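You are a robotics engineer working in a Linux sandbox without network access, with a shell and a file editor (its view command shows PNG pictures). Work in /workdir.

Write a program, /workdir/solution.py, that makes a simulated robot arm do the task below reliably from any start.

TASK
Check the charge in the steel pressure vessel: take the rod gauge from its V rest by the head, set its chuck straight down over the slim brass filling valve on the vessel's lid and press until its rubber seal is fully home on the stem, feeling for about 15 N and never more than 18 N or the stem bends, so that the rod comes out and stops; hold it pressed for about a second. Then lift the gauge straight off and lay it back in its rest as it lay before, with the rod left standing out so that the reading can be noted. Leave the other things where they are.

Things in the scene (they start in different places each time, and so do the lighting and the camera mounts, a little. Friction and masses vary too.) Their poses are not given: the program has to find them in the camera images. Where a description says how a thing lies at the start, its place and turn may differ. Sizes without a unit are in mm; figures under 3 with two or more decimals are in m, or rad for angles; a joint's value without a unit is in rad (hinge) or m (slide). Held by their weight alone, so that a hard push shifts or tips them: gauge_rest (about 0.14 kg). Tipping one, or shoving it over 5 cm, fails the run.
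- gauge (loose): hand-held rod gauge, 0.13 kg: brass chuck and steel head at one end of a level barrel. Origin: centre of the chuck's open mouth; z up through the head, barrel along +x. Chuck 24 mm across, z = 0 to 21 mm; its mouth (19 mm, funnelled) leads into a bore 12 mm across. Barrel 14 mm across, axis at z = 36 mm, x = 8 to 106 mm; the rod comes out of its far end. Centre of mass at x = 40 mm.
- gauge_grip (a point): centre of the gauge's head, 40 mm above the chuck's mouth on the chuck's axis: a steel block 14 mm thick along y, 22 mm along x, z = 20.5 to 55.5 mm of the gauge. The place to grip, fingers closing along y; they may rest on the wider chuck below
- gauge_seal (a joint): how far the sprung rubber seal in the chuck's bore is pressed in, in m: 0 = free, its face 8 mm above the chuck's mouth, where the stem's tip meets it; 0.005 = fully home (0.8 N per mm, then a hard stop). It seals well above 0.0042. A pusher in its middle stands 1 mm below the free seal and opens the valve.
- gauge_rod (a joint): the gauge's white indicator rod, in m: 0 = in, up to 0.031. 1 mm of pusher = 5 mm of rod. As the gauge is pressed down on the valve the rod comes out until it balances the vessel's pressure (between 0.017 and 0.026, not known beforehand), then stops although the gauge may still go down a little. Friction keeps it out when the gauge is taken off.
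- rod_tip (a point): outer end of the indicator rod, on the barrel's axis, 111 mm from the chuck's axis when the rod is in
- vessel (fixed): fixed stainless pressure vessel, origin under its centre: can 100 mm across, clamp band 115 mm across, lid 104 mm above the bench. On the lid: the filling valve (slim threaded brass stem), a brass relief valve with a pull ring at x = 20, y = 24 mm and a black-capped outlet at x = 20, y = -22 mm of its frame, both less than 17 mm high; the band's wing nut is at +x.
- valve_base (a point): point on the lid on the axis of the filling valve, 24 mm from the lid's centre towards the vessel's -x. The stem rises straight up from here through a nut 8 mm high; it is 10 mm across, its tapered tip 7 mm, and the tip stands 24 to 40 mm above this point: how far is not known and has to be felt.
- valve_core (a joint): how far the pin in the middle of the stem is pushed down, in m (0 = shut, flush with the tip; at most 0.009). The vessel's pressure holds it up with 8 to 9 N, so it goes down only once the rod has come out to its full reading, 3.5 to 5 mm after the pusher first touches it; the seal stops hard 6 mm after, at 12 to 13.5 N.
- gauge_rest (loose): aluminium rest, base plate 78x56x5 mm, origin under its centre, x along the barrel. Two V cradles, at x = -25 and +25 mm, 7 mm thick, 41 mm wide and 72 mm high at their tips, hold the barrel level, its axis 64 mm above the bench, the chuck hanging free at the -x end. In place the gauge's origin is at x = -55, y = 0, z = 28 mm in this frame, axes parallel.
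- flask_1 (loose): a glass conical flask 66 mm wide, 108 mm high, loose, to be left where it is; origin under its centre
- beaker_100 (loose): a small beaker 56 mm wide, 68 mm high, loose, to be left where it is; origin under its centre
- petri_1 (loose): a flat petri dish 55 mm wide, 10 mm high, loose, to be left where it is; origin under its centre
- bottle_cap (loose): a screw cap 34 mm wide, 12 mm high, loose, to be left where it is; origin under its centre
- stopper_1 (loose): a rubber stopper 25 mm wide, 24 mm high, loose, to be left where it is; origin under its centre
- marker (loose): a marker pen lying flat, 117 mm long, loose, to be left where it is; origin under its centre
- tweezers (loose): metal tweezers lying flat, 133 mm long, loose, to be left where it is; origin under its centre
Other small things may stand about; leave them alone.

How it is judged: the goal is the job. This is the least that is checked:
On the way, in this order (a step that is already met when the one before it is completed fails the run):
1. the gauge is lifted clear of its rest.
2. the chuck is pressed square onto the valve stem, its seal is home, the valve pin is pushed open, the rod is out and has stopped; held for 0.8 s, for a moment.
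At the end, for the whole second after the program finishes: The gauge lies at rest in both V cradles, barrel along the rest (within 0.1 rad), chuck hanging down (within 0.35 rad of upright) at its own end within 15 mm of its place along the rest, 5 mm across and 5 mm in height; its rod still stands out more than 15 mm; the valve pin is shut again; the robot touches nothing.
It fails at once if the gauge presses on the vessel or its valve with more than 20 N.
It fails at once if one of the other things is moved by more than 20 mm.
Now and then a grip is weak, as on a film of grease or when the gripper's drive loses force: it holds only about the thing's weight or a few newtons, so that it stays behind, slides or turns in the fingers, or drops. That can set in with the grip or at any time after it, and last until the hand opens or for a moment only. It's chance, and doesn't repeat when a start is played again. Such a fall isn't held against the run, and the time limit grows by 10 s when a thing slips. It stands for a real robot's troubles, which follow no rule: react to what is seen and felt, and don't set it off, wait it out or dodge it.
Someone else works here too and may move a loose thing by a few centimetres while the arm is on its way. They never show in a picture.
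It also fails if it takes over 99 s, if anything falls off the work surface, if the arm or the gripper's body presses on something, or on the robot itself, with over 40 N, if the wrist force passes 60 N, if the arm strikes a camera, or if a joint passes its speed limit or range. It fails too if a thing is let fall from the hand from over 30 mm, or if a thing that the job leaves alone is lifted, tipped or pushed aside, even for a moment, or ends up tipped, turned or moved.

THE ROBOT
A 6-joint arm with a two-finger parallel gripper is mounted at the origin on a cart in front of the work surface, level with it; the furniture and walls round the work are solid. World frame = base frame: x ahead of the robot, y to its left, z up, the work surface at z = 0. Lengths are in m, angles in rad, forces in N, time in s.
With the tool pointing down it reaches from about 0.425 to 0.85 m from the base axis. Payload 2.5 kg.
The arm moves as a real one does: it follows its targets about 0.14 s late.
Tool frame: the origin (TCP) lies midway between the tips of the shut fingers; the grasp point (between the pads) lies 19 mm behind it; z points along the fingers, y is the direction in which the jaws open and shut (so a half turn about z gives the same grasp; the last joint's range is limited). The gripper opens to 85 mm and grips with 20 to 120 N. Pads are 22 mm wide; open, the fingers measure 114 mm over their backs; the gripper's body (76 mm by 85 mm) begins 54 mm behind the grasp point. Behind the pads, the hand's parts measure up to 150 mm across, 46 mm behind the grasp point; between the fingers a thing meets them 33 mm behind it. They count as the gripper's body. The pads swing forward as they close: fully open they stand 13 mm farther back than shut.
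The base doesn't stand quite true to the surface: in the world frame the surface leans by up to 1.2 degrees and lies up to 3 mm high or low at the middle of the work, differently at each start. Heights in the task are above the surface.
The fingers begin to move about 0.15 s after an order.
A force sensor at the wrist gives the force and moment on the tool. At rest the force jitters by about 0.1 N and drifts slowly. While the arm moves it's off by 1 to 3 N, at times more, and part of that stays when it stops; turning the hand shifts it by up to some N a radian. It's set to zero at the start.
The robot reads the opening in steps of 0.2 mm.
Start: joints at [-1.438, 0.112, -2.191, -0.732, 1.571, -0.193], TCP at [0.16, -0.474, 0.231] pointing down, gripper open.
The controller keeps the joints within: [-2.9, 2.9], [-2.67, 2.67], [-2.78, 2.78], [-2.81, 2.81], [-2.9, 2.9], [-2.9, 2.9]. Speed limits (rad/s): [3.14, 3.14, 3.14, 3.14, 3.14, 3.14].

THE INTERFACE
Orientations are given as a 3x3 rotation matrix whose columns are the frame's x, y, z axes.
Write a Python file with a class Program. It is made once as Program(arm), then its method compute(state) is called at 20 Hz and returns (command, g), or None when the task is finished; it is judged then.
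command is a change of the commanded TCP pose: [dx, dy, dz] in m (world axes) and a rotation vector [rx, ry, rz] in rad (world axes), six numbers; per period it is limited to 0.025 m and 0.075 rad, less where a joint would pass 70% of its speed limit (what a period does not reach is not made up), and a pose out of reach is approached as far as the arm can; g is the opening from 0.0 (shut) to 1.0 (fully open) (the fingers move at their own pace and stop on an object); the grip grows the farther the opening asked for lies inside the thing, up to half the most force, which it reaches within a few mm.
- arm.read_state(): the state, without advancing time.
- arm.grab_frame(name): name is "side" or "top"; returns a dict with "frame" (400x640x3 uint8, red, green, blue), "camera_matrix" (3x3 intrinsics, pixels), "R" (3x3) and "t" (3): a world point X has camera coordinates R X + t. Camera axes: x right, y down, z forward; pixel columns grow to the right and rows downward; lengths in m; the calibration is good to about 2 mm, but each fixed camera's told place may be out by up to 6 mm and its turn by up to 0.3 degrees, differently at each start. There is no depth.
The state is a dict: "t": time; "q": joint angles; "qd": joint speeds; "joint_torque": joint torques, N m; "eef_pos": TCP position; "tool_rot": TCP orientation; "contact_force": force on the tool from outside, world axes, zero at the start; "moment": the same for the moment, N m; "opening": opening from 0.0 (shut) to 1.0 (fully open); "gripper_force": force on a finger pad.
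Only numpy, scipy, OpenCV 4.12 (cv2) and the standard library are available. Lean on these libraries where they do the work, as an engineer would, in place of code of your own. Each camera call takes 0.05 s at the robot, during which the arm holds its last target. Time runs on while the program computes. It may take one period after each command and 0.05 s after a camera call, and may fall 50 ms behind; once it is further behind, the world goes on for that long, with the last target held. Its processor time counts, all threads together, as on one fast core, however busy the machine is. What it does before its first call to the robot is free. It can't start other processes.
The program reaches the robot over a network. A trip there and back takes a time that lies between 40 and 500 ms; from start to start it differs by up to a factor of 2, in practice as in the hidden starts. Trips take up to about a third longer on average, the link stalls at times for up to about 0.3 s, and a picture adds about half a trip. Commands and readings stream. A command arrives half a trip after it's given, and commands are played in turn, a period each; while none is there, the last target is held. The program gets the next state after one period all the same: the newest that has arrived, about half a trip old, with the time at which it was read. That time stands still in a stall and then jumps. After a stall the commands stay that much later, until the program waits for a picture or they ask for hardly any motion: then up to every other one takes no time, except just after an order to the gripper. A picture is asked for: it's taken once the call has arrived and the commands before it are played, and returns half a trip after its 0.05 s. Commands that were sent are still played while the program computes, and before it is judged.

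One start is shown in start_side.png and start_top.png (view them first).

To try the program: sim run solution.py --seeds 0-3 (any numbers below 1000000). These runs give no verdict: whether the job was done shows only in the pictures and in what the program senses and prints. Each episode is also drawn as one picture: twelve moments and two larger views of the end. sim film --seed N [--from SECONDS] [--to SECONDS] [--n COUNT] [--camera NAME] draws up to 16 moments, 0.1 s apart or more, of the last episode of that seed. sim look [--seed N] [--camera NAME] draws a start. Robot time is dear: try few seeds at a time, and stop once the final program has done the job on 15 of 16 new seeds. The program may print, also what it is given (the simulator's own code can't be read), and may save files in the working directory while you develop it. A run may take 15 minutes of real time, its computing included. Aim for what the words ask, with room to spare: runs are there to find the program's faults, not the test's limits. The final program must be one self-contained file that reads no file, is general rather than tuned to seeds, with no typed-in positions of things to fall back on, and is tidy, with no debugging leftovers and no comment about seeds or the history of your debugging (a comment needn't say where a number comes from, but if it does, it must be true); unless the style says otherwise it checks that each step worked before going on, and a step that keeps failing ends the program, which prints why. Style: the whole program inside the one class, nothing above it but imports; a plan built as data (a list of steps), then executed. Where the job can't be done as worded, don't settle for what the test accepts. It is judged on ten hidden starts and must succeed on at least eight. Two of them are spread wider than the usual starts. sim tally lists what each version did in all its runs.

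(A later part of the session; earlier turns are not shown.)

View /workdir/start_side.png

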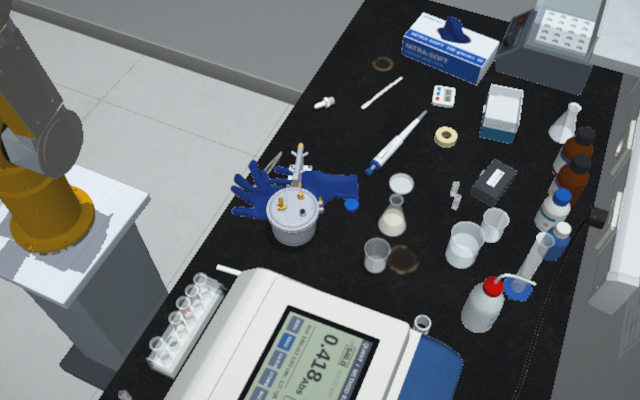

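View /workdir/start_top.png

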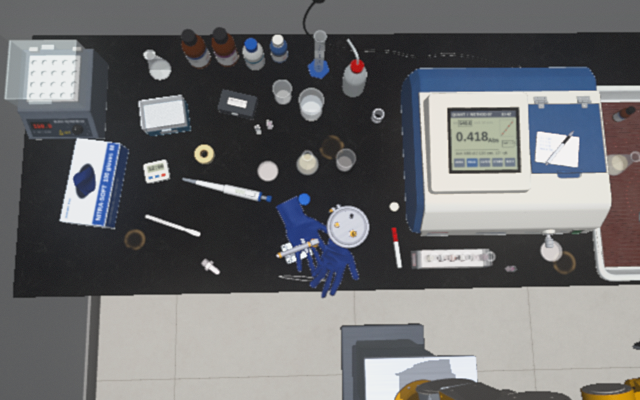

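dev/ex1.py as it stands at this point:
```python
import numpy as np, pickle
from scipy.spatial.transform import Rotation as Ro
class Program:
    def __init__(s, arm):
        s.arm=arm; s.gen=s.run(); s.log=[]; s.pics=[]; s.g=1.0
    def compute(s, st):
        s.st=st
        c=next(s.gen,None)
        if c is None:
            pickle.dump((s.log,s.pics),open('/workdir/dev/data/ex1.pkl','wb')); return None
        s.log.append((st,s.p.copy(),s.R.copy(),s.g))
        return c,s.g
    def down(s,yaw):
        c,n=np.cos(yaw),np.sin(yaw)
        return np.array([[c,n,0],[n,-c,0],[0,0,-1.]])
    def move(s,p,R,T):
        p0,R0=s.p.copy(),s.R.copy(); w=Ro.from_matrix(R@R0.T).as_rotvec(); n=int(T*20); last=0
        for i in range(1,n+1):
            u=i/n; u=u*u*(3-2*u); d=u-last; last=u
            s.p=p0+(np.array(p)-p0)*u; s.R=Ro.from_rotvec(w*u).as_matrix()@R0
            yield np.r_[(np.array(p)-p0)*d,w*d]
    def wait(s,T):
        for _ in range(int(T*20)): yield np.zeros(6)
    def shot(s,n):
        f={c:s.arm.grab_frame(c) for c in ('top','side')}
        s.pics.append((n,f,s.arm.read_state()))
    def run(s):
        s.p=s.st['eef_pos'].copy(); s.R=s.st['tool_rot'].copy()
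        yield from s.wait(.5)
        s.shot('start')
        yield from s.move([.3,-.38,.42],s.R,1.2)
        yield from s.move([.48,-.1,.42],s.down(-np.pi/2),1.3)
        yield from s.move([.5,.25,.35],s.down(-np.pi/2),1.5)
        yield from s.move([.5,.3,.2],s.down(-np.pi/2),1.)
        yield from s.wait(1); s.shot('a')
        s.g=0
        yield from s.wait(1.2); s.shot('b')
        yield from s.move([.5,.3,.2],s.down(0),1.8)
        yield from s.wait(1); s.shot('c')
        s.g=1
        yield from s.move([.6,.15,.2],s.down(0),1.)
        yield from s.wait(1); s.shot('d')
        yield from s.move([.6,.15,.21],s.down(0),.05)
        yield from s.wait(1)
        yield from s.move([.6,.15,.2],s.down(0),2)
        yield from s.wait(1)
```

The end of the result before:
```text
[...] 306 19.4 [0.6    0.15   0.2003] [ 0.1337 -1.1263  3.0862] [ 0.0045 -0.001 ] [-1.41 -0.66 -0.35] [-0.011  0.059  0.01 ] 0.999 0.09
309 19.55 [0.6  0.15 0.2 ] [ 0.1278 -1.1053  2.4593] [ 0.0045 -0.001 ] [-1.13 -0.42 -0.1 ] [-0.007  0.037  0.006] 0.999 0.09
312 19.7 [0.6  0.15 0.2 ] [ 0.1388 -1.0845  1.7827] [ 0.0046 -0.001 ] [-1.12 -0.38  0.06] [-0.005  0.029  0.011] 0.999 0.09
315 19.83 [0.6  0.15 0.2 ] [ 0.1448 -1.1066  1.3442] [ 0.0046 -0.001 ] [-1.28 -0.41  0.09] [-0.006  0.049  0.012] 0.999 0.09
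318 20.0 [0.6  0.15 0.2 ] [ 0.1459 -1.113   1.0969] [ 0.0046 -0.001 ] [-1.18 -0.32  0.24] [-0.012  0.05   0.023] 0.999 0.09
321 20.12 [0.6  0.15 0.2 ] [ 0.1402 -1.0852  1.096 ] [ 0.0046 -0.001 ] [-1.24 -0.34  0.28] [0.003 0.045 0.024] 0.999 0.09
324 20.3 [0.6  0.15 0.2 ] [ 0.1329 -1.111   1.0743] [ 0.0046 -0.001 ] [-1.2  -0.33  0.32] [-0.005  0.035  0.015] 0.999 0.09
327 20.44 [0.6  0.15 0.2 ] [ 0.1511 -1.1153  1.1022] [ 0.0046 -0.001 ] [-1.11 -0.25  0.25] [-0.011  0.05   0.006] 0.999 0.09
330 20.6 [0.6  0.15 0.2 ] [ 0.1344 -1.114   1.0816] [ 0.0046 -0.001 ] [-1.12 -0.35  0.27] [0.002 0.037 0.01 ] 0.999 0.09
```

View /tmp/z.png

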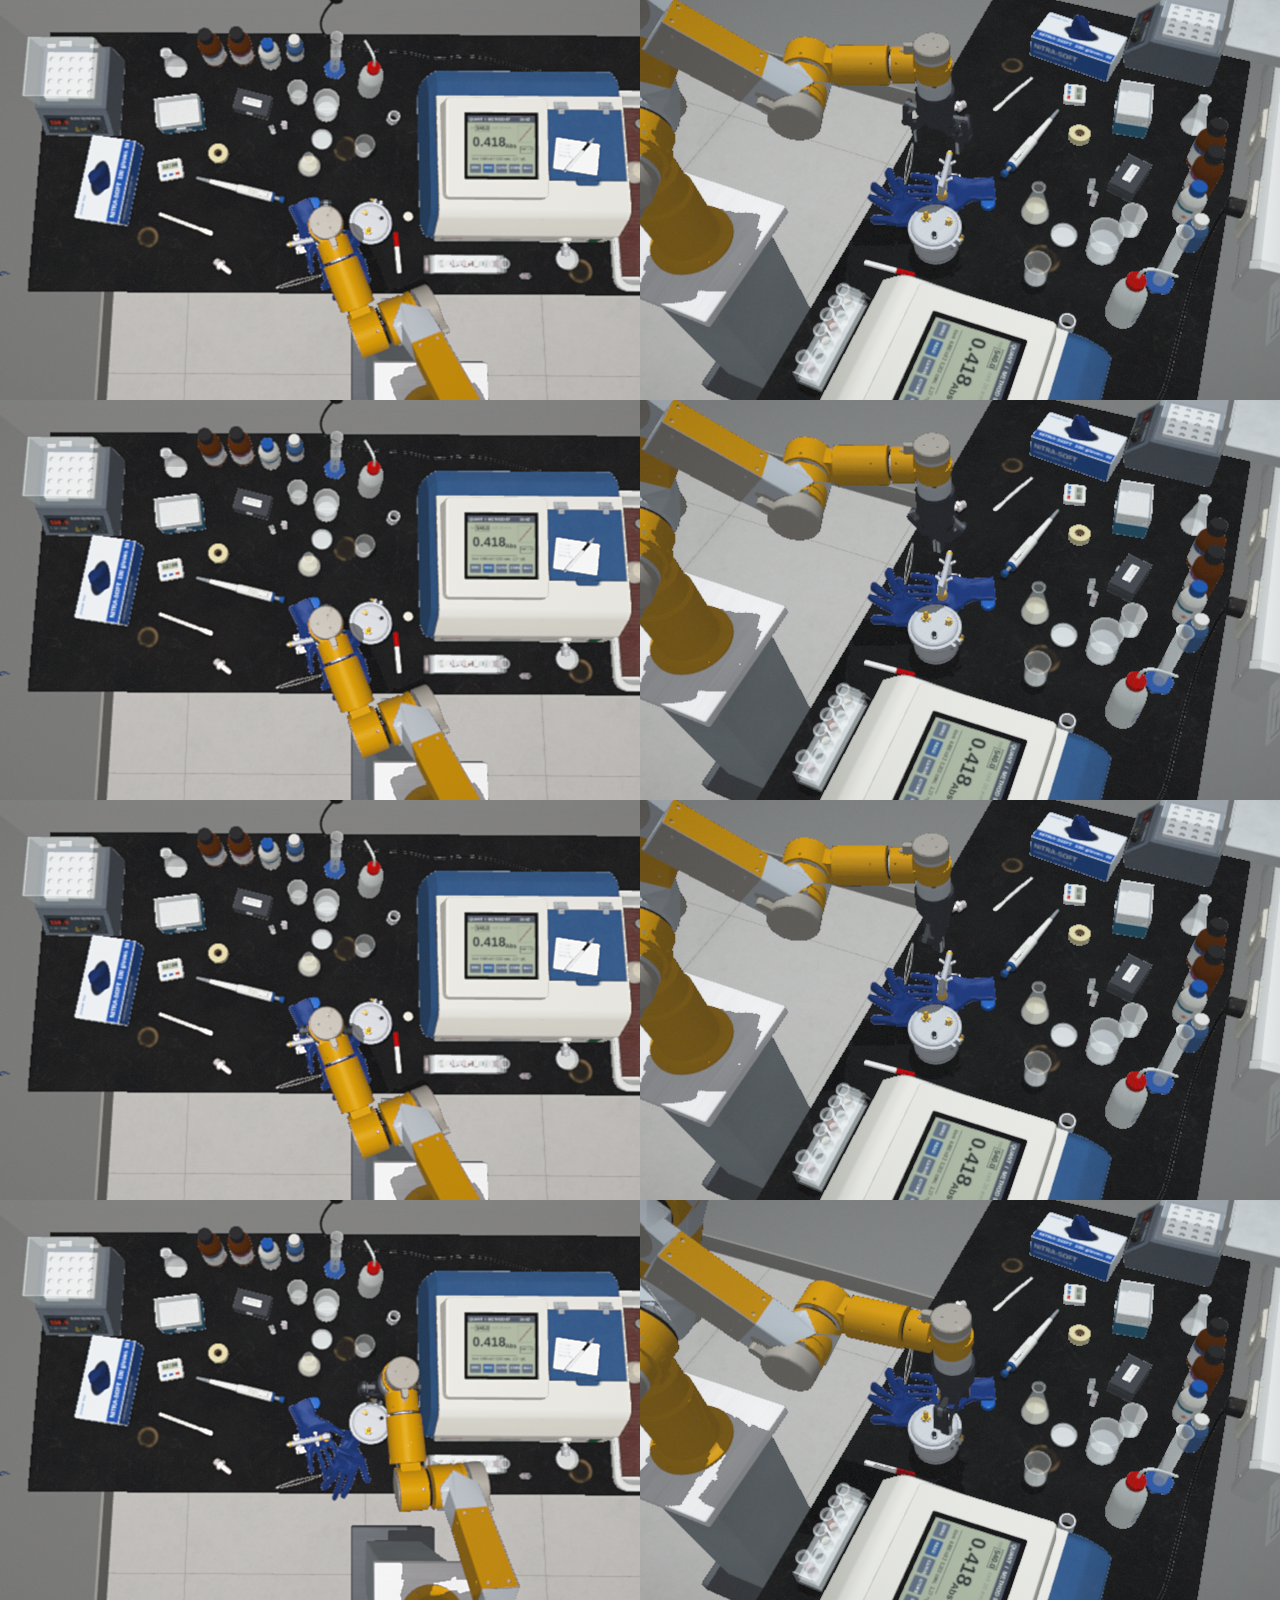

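```bash
cd /workdir; python3 -c "
import pickle,cv2,numpy as np
log,pics=pickle.load(open('dev/data/ex1.pkl','rb'))
def pr(f,X):
  x=f['camera_matrix']@(f['R']@X+f['t']); return x[:2]/x[2]
rows=[]
for c,(w,h) in (('top',(40,40)),('side',(40,75))):
  L=[]
  for n,f,st in pics[1:]:
    f=f[c]; u=pr(f,st['eef_pos']-st['tool_rot'][:,2]*(0.3 if c=='top' else .17)).round().astype(int)
    im=f['frame'][u[1]-h:u[1]+h,u[0]-w:u[0]+w,::-1]
    im=(255*(im/255.)**.6).astype('u1')
    im=cv2.resize(im,None,fx=5,fy=5,interpolation=cv2.INTER_CUBIC)
    for d in (0,.1,.2,.3):
      p=(pr(f,st['eef_pos']-st['tool_rot'][:,2]*d)-u+(w,h)+.5)*5
      cv2.circle(im,tuple(p.astype(int)),2,(0,0,255),-1)
    L.append(im)
  rows.append(np.hstack(L))
cv2.imwrite('/tmp/z.png',np.vstack(rows))
L=[];M=[]
for s,(u,v),(a,b) in ((9,(562-400)/2+0 and (362,209),(305,235)),(12,(345,195),(325,237)),(17,(270,230),(328,152))) if 0 else []: pass
for s,t,sd in ((9,(362,208),(304,238)),(12,(344,194),(326,238)),(17,(270,230),(328,152)),(14,(341,220),(308,215))):
  L.append(cv2.resize(cv2.imread(f'dev/looks/top_{s}.png')[t[1]-20:t[1]+20,t[0]-27:t[0]+27],None,fx=8,fy=8,interpolation=cv2.INTER_CUBIC))
  M.append(cv2.resize(cv2.imread(f'dev/looks/side_{s}.png')[sd[1]-35:sd[1]+35,sd[0]-27:sd[0]+27],None,fx=8,fy=8,interpolation=cv2.INTER_CUBIC))
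cv2.imwrite('/tmp/y.png',np.vstack([np.hstack(L),np.hstack(M)]))
for c in ('top','side'):
  d=pickle.load(open('dev/data/c0.pkl','rb'))[c]
  print((d[0]['frame'].astype(float)-d[1]['frame']).std(axis=(0,1))/1.414, d[0]['frame'].mean(),d[1]['frame'].mean())
"
```

View /tmp/z.png

View /tmp/y.png

```text
[1.14434868 1.1164828  1.12163444] 114.1301484375 114.12968880208334
[1.23726326 1.1780494  1.23121206] 112.76209244791667 112.76353255208333
```

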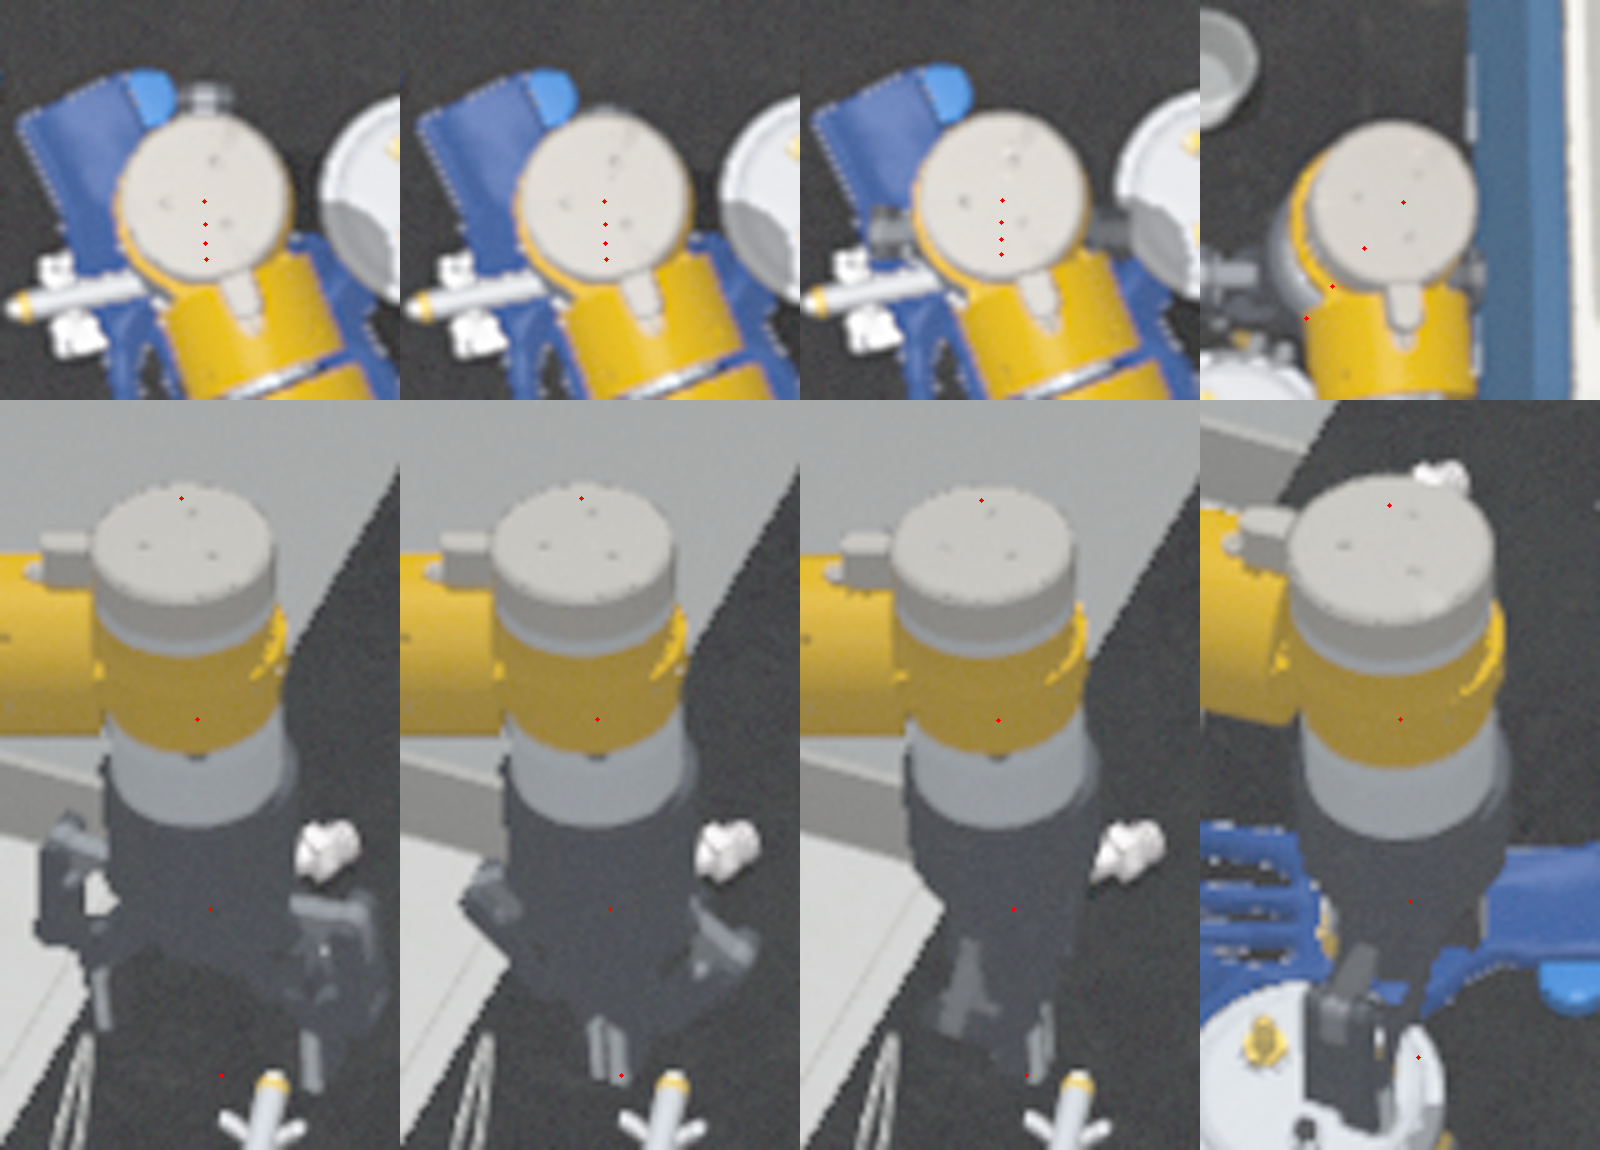

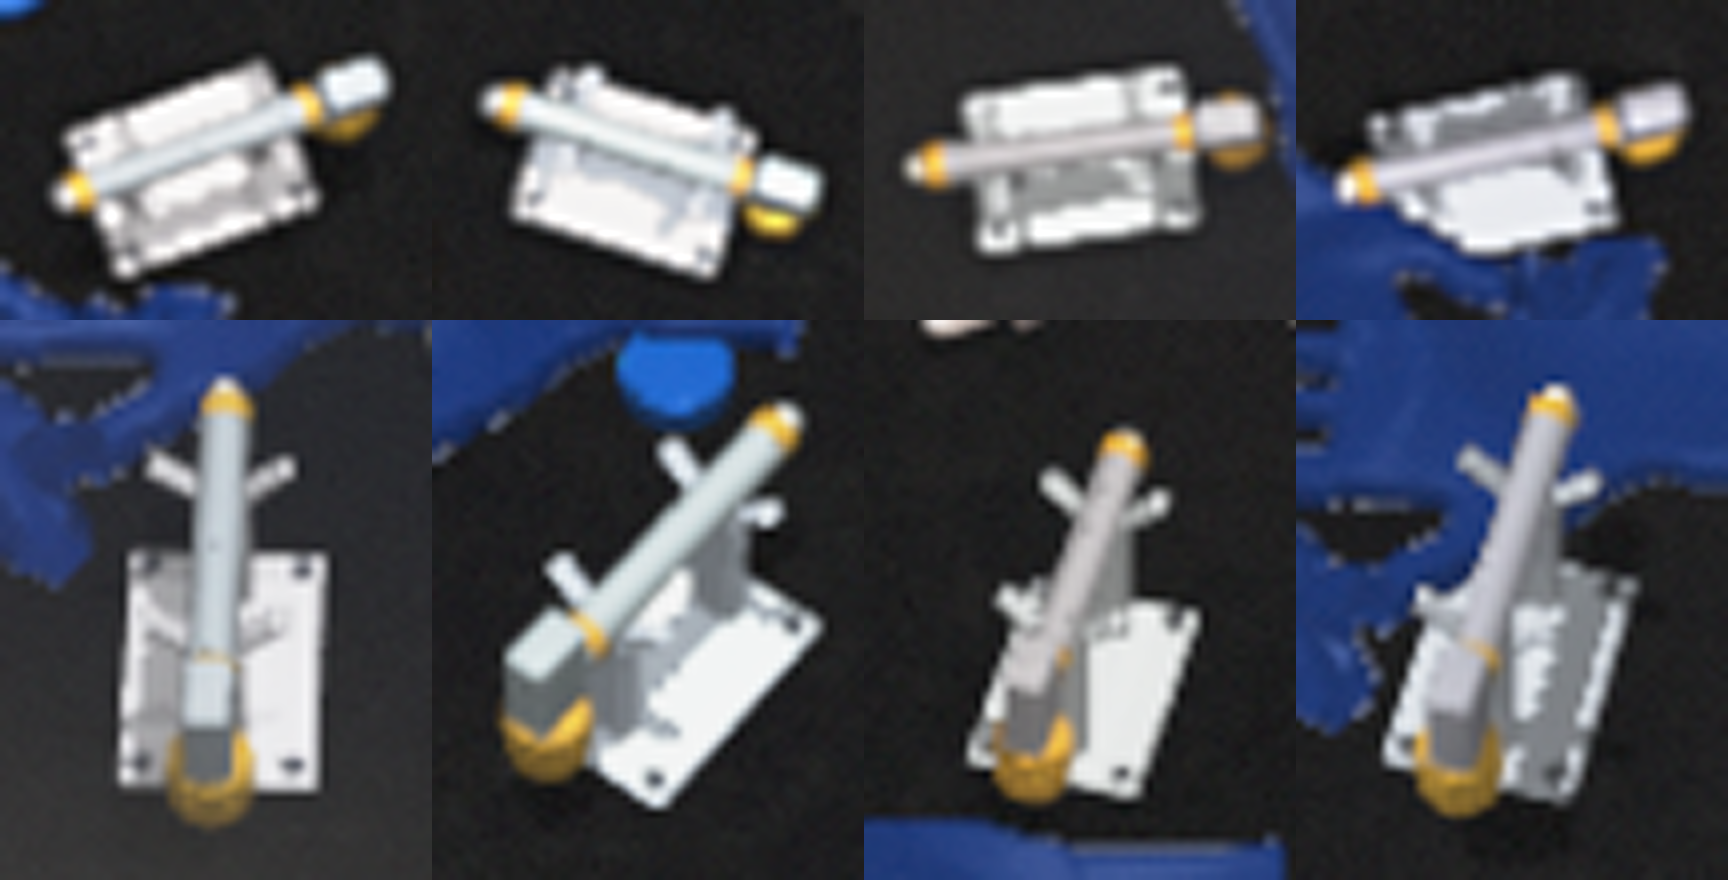

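```bash
cd /workdir; python3 - <<'E'
s=open('dev/ex1.py').read()
i=s.index("        yield from s.move([.5,.25,.35]")
s=s[:i].replace('ex1.pkl','ex2.pkl')+'''        D=s.down(-np.pi/2)
        def rot(v): return Ro.from_rotvec(v).as_matrix()@D
        for n,p,R,T in (('a',[.52,.25,.3],D,1.5),('b',[.52,.25,.3],rot([.5,0,0]),1),('c',[.52,.25,.3],rot([-.5,0,0]),1.4),('d',[.52,.25,.3],rot([0,-.5,0]),1.2),
            ('e',[.45,.42,.2],D,1.3),('f',[.66,.36,.2],D,1.2),('g',[.62,.18,.2],D,1.2),('h',[.43,.2,.2],D,1.2)):
            yield from s.move(p,R,T)
            if n=='e': s.g=.4
            yield from s.wait(.7); s.shot(n)
'''
open('dev/ex2.py','w').write(s)
E
sim run dev/ex2.py --seeds 1
cat > dev/vis.py <<'E'
import numpy as np, cv2
from scipy.spatial.transform import Rotation
class V:
    BLUR=0.55
    @staticmethod
    def pose(p=(0,0,0), turn=(0,0,0)):
        T=np.eye(4); T[:3,:3]=Rotation.from_rotvec(turn).as_matrix(); T[:3,3]=p
        return T
    @staticmethod
    def project(view,X):
        x=(np.asarray(X)@view['R'].T+view['t'])@view['K'].T
        return x[...,:2]/x[...,2:]
    def part(self,shape,mat,centre,size,turn=(0,0,0)):
        T=self.pose(np.array(centre)/1000,turn); T[:3,:3]*=np.array(size)/2000
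        return shape,mat,T
    def bounds(self,view,T,margin=0):
        c=np.array([[x,y,z] for x in (-1,1) for y in (-1,1) for z in (-1,1)])
        uv=self.project(view,c@T[:3,:3].T+T[:3,3])
        return np.r_[np.floor(uv.min(0))-margin,np.ceil(uv.max(0))+1+margin].astype(int)
    def draw(self,parts,T,view,box,ss=3):
        x0,y0,x1,y1=box
        h,w=(y1-y0)*ss,(x1-x0)*ss
        depth=np.full((h,w),np.inf,'f4'); mat=np.full((h,w),-1,'i1'); nor=np.zeros((h,w,3),'f4')
        u=(x0-.5+(np.arange(w)+.5)/ss).astype('f4'); v=(y0-.5+(np.arange(h)+.5)/ss).astype('f4')
        rays=view['R'].T@np.linalg.inv(view['K']); eye=-view['R'].T@view['t']
        for shape,m,P in parts:
            P=T@P
            a,b,c,d=np.clip((self.bounds(view,P)-[x0,y0,x0,y0])*ss,0,[w,h,w,h])
            if a>=c or b>=d: continue
            inv=np.linalg.inv(P[:3,:3]); o=inv@(eye-P[:3,3]); M=inv@rays
            r=M[:,0,None,None]*u[a:c]+M[:,1,None,None]*v[b:d,None]+M[:,2,None,None]
            mid=-o[:,None,None]/r; half=1/abs(r)
            near,far=mid-half,mid+half
            if shape=='cyl':
                A=r[0]**2+r[1]**2; mid=-(o[0]*r[0]+o[1]*r[1])/A
                q=mid**2-(o[0]**2+o[1]**2-1)/A
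                half=np.sign(q)*np.sqrt(abs(q))
                near[:2],far[:2]=mid-half,mid+half
            t=near.max(0)
            hit=(t<far.min(0))&(t<depth[b:d,a:c])
            n=((o[:,None]+r[:,hit]*t[hit])*(near[:,hit]==t[hit])).T@inv
            depth[b:d,a:c][hit]=t[hit]; mat[b:d,a:c][hit]=m
            nor[b:d,a:c][hit]=n/np.linalg.norm(n,axis=1,keepdims=True)
        return depth,mat,nor
    def compare(self,parts,T,view,blur,box=None):
        if box is None:
            B=np.array([self.bounds(view,T@P,int(4+2*blur)) for _,_,P in parts])
            box=np.clip(np.r_[B[:,:2].min(0),B[:,2:].max(0)],0,[640,400,640,400])
        x0,y0,x1,y1=box
        depth,mat,nor=self.draw(parts,T,view,box)
        def soft(a,s): return cv2.GaussianBlur(a,(0,0),s,borderType=cv2.BORDER_REPLICATE) if s>0 else a
        def small(a): return soft(cv2.resize(a,(x1-x0,y1-y0),interpolation=cv2.INTER_AREA),np.hypot(blur,self.BLUR))
        shade=np.dstack([np.ones(mat.shape,'f4'),np.clip(nor[...,2],0,1),.3*nor[...,:2]])
        mats=sorted({m for _,m,_ in parts})
        L=np.dstack([small(shade*(mat==m)[...,None]) for m in mats])
        alpha=L[...,::4].sum(2)
        img=soft(view['img'][y0:y1,x0:x1],blur)
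        clear=view['clear'][y0:y1,x0:x1]
        out=(alpha<.02)*clear
        k=1.2+blur
        back=(soft(img*out[...,None],k)+1e-3*soft(img*out[...,None],3*k))/(soft(out,k)+1e-3*soft(out,3*k)+1e-12)[...,None]
        use=(alpha>.02)&(clear>0)
        A=L[use]; y=(img-back*(1-alpha[...,None]))[use]
        w=np.ones(len(y))
        for _ in range(2):
            col=np.linalg.solve((A.T*w)@A+np.diag(np.tile([1e-3,.05,.05,.05],len(mats))),(A.T*w)@y)
            res=y-A@col
            w=1/(1+(res**2).mean(1)/25**2)
        F=L@col.astype('f4')
        gv,gu=[(f-back*a[...,None])[use] for f,a in zip(np.gradient(F,axis=(0,1)),np.gradient(alpha))]
        z=small(np.where(mat>=0,depth,0).astype('f4'))[use]/alpha[use]
        v,u=np.nonzero(use)
        X=np.c_[u+x0,v+y0,np.ones(len(u))]@np.linalg.inv(view['K']).T*z[:,None]
        return dict(res=res,w=w,gu=gu,gv=gv,X=X,model=F+back*(1-alpha[...,None]),img=img,box=box,use=use,L=L,col=col)
    def fit(self,parts,T0,views,spread,blurs=(1.5,1.5,.8,.8,0,0,0)):
        T=T0.copy(); prior=np.diag(1/np.square(np.maximum(spread,1e-6)))
        for blur in blurs:
            D=np.linalg.inv(T0)@T
            H=prior.copy(); g=-prior@np.r_[D[:3,3],Rotation.from_matrix(D[:3,:3]).as_rotvec()]
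            for view in views:
                c=self.compare(parts,T,view,blur)
                X=c['X']; K=view['K']; R=view['R']@T[:3,:3]
                # image gradient -> gradient by camera-frame point -> object twist
                gx,gy=c['gu']*K[0,0]/X[:,2:],c['gv']*K[1,1]/X[:,2:]
                G=np.stack([gx,gy,-(gx*X[:,:1]+gy*X[:,1:2])/X[:,2:]],2)@R
                P=(X-view['R']@T[:3,3]-view['t'])@R
                J=-np.concatenate([G,np.cross(P[:,None],G)],2).reshape(-1,6)
                W=np.repeat(c['w'],3)/60**2
                H+=(J.T*W)@J; g+=(J.T*W)@c['res'].ravel()
            d=np.linalg.solve(H,g)
            T=T@self.pose(d[:3],d[3:])
        return T
def mkview(f):
    return dict(img=f['frame'].astype('f4'),K=np.array(f['camera_matrix']),R=np.array(f['R']),t=np.array(f['t']),clear=np.ones((400,640),'f4'))
def show(cs,fn='/tmp/z.png',k=6,per=4):
    T=[]
    for c in cs:
        d=np.clip(128+(c['img']-c['model'])*2*c['use'][...,None],0,255)
        T.append(cv2.resize(np.clip(np.hstack([c['img'],c['model'],d]),0,255).astype('u1')[...,::-1],None,fx=k,fy=k,interpolation=cv2.INTER_NEAREST))
    h=max(t.shape[0] for t in T); w=max(t.shape[1] for t in T)
    T=[np.pad(t,((0,h-t.shape[0]),(0,w-t.shape[1]),(0,0))) for t in T]
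    while len(T)%per: T.append(T[0]*0)
    cv2.imwrite(fn,np.vstack([np.hstack(T[i:i+per]) for i in range(0,len(T),per)]))
E
cat > dev/t1.py <<'E'
from vis import *
import pickle,time
np.set_printoptions(precision=2,suppress=True,linewidth=200)
v=V()
def wrist(d=278,r=32,h=20,r2=34,d2=205,r3=32,d3=165):
    return [v.part('cyl',0,(0,0,-d+h/2),(2*r,2*r,h)),v.part('cyl',1,(0,0,-d+h+4),(2*r,2*r,8)),v.part('cyl',2,(0,0,-(d-h-8+d2)/2),(2*r2,2*r2,d-h-8-d2)),v.part('cyl',3,(0,0,-(d2+d3)/2),(2*r3,2*r3,d2-d3))]
cs=[]
for fn in ('ex2','ex1'):
  log,pics=pickle.load(open(f'data/{fn}.pkl','rb'))
  for n,f,st in pics[1:]:
    T0=np.eye(4);T0[:3,:3]=st['tool_rot'];T0[:3,3]=st['eef_pos']
    o=[]
    for c in f:
        vw=mkview(f[c]); t=time.time()
        T=v.fit(wrist(),T0,[vw],[.01,.01,0,0,0,0],(3,3,2,1.5,.8,.8,0,0,0))
        o+=[(T[:3,3]-T0[:3,3])*1000]; cs.append(v.compare(wrist(),T,vw,0))
    print(fn,n,*o,time.time()-t,st['q'])
show(cs[:16],k=3,per=4)
E
cd dev; python3 t1.py
```

View /tmp/z.png

```text
seed 1: ran (25.38 s)
  peaks (forces smoothed over 0.04 s; joint_speed as a share of its limit): {'wrist_N': 1.3, 'joint_speed': 0.53}
seed 1 drawn, picture: /workdir/pics/film_6_1.png
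1 run
ex2 a [-3.51  5.42 -0.08] [-0.56  3.14 -0.05] 0.4951472282409668 [ 0.28  0.19 -1.79 -0.4   1.56  1.85]
ex2 b [-3.44  3.14  1.66] [ 0.67 -0.71 -0.38] 0.4315626621246338 [ 0.08  0.14 -1.99 -0.6   2.05  1.66]
ex2 c [-2.78  7.62 -4.31] [ -5.18  18.98 -10.76] 0.21489214897155762 [ 0.45  0.34 -1.52 -0.03  1.11  2.08]
ex2 d [-5.26  4.89 -2.94] [-5.98  5.44 -3.35] 0.4214515686035156 [ 0.35  0.27 -2.26 -1.42  1.39  1.88]
ex2 e [-3.5   6.02 -0.09] [-0.11  4.67 -0.08] 0.27912282943725586 [ 0.59  0.44 -1.83 -0.68  1.56  2.16]
ex2 f [-3.51  5.91 -0.08] [ 2.62  0.2  -0.01] 0.39893102645874023 [ 0.37  0.77 -1.24 -0.43  1.56  1.94]
ex2 g [-3.74  6.02 -0.09] [ 1.62 -0.39  0.  ] 0.43294548988342285 [ 0.13  0.51 -1.71 -0.64  1.55  1.7 ]
ex2 h [-4.46 -0.46  0.02] [-1.04  2.88 -0.04] 0.4703373908996582 [ 0.23  0.11 -2.31 -0.83  1.56  1.8 ]
ex1 a [ 4.11  0.84 -0.01] [-4.47  7.5  -0.03] 0.4704101085662842 [ 0.38  0.38 -1.96 -0.76  1.57  1.95]
ex1 b [ 4.15  0.85 -0.01] [-4.45  7.47 -0.03] 0.45223379135131836 [ 0.38  0.38 -1.96 -0.76  1.57  1.95]
ex1 c [4.06 0.96 0.02] [-4.68  7.4  -0.03] 0.45578503608703613 [ 0.37  0.38 -1.96 -0.77  1.57  0.37]
ex1 d [4.28 0.08 0.02] [-2.63  4.76 -0.02] 0.513690710067749 [ 0.09  0.46 -1.83 -0.72  1.57  0.09]
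```

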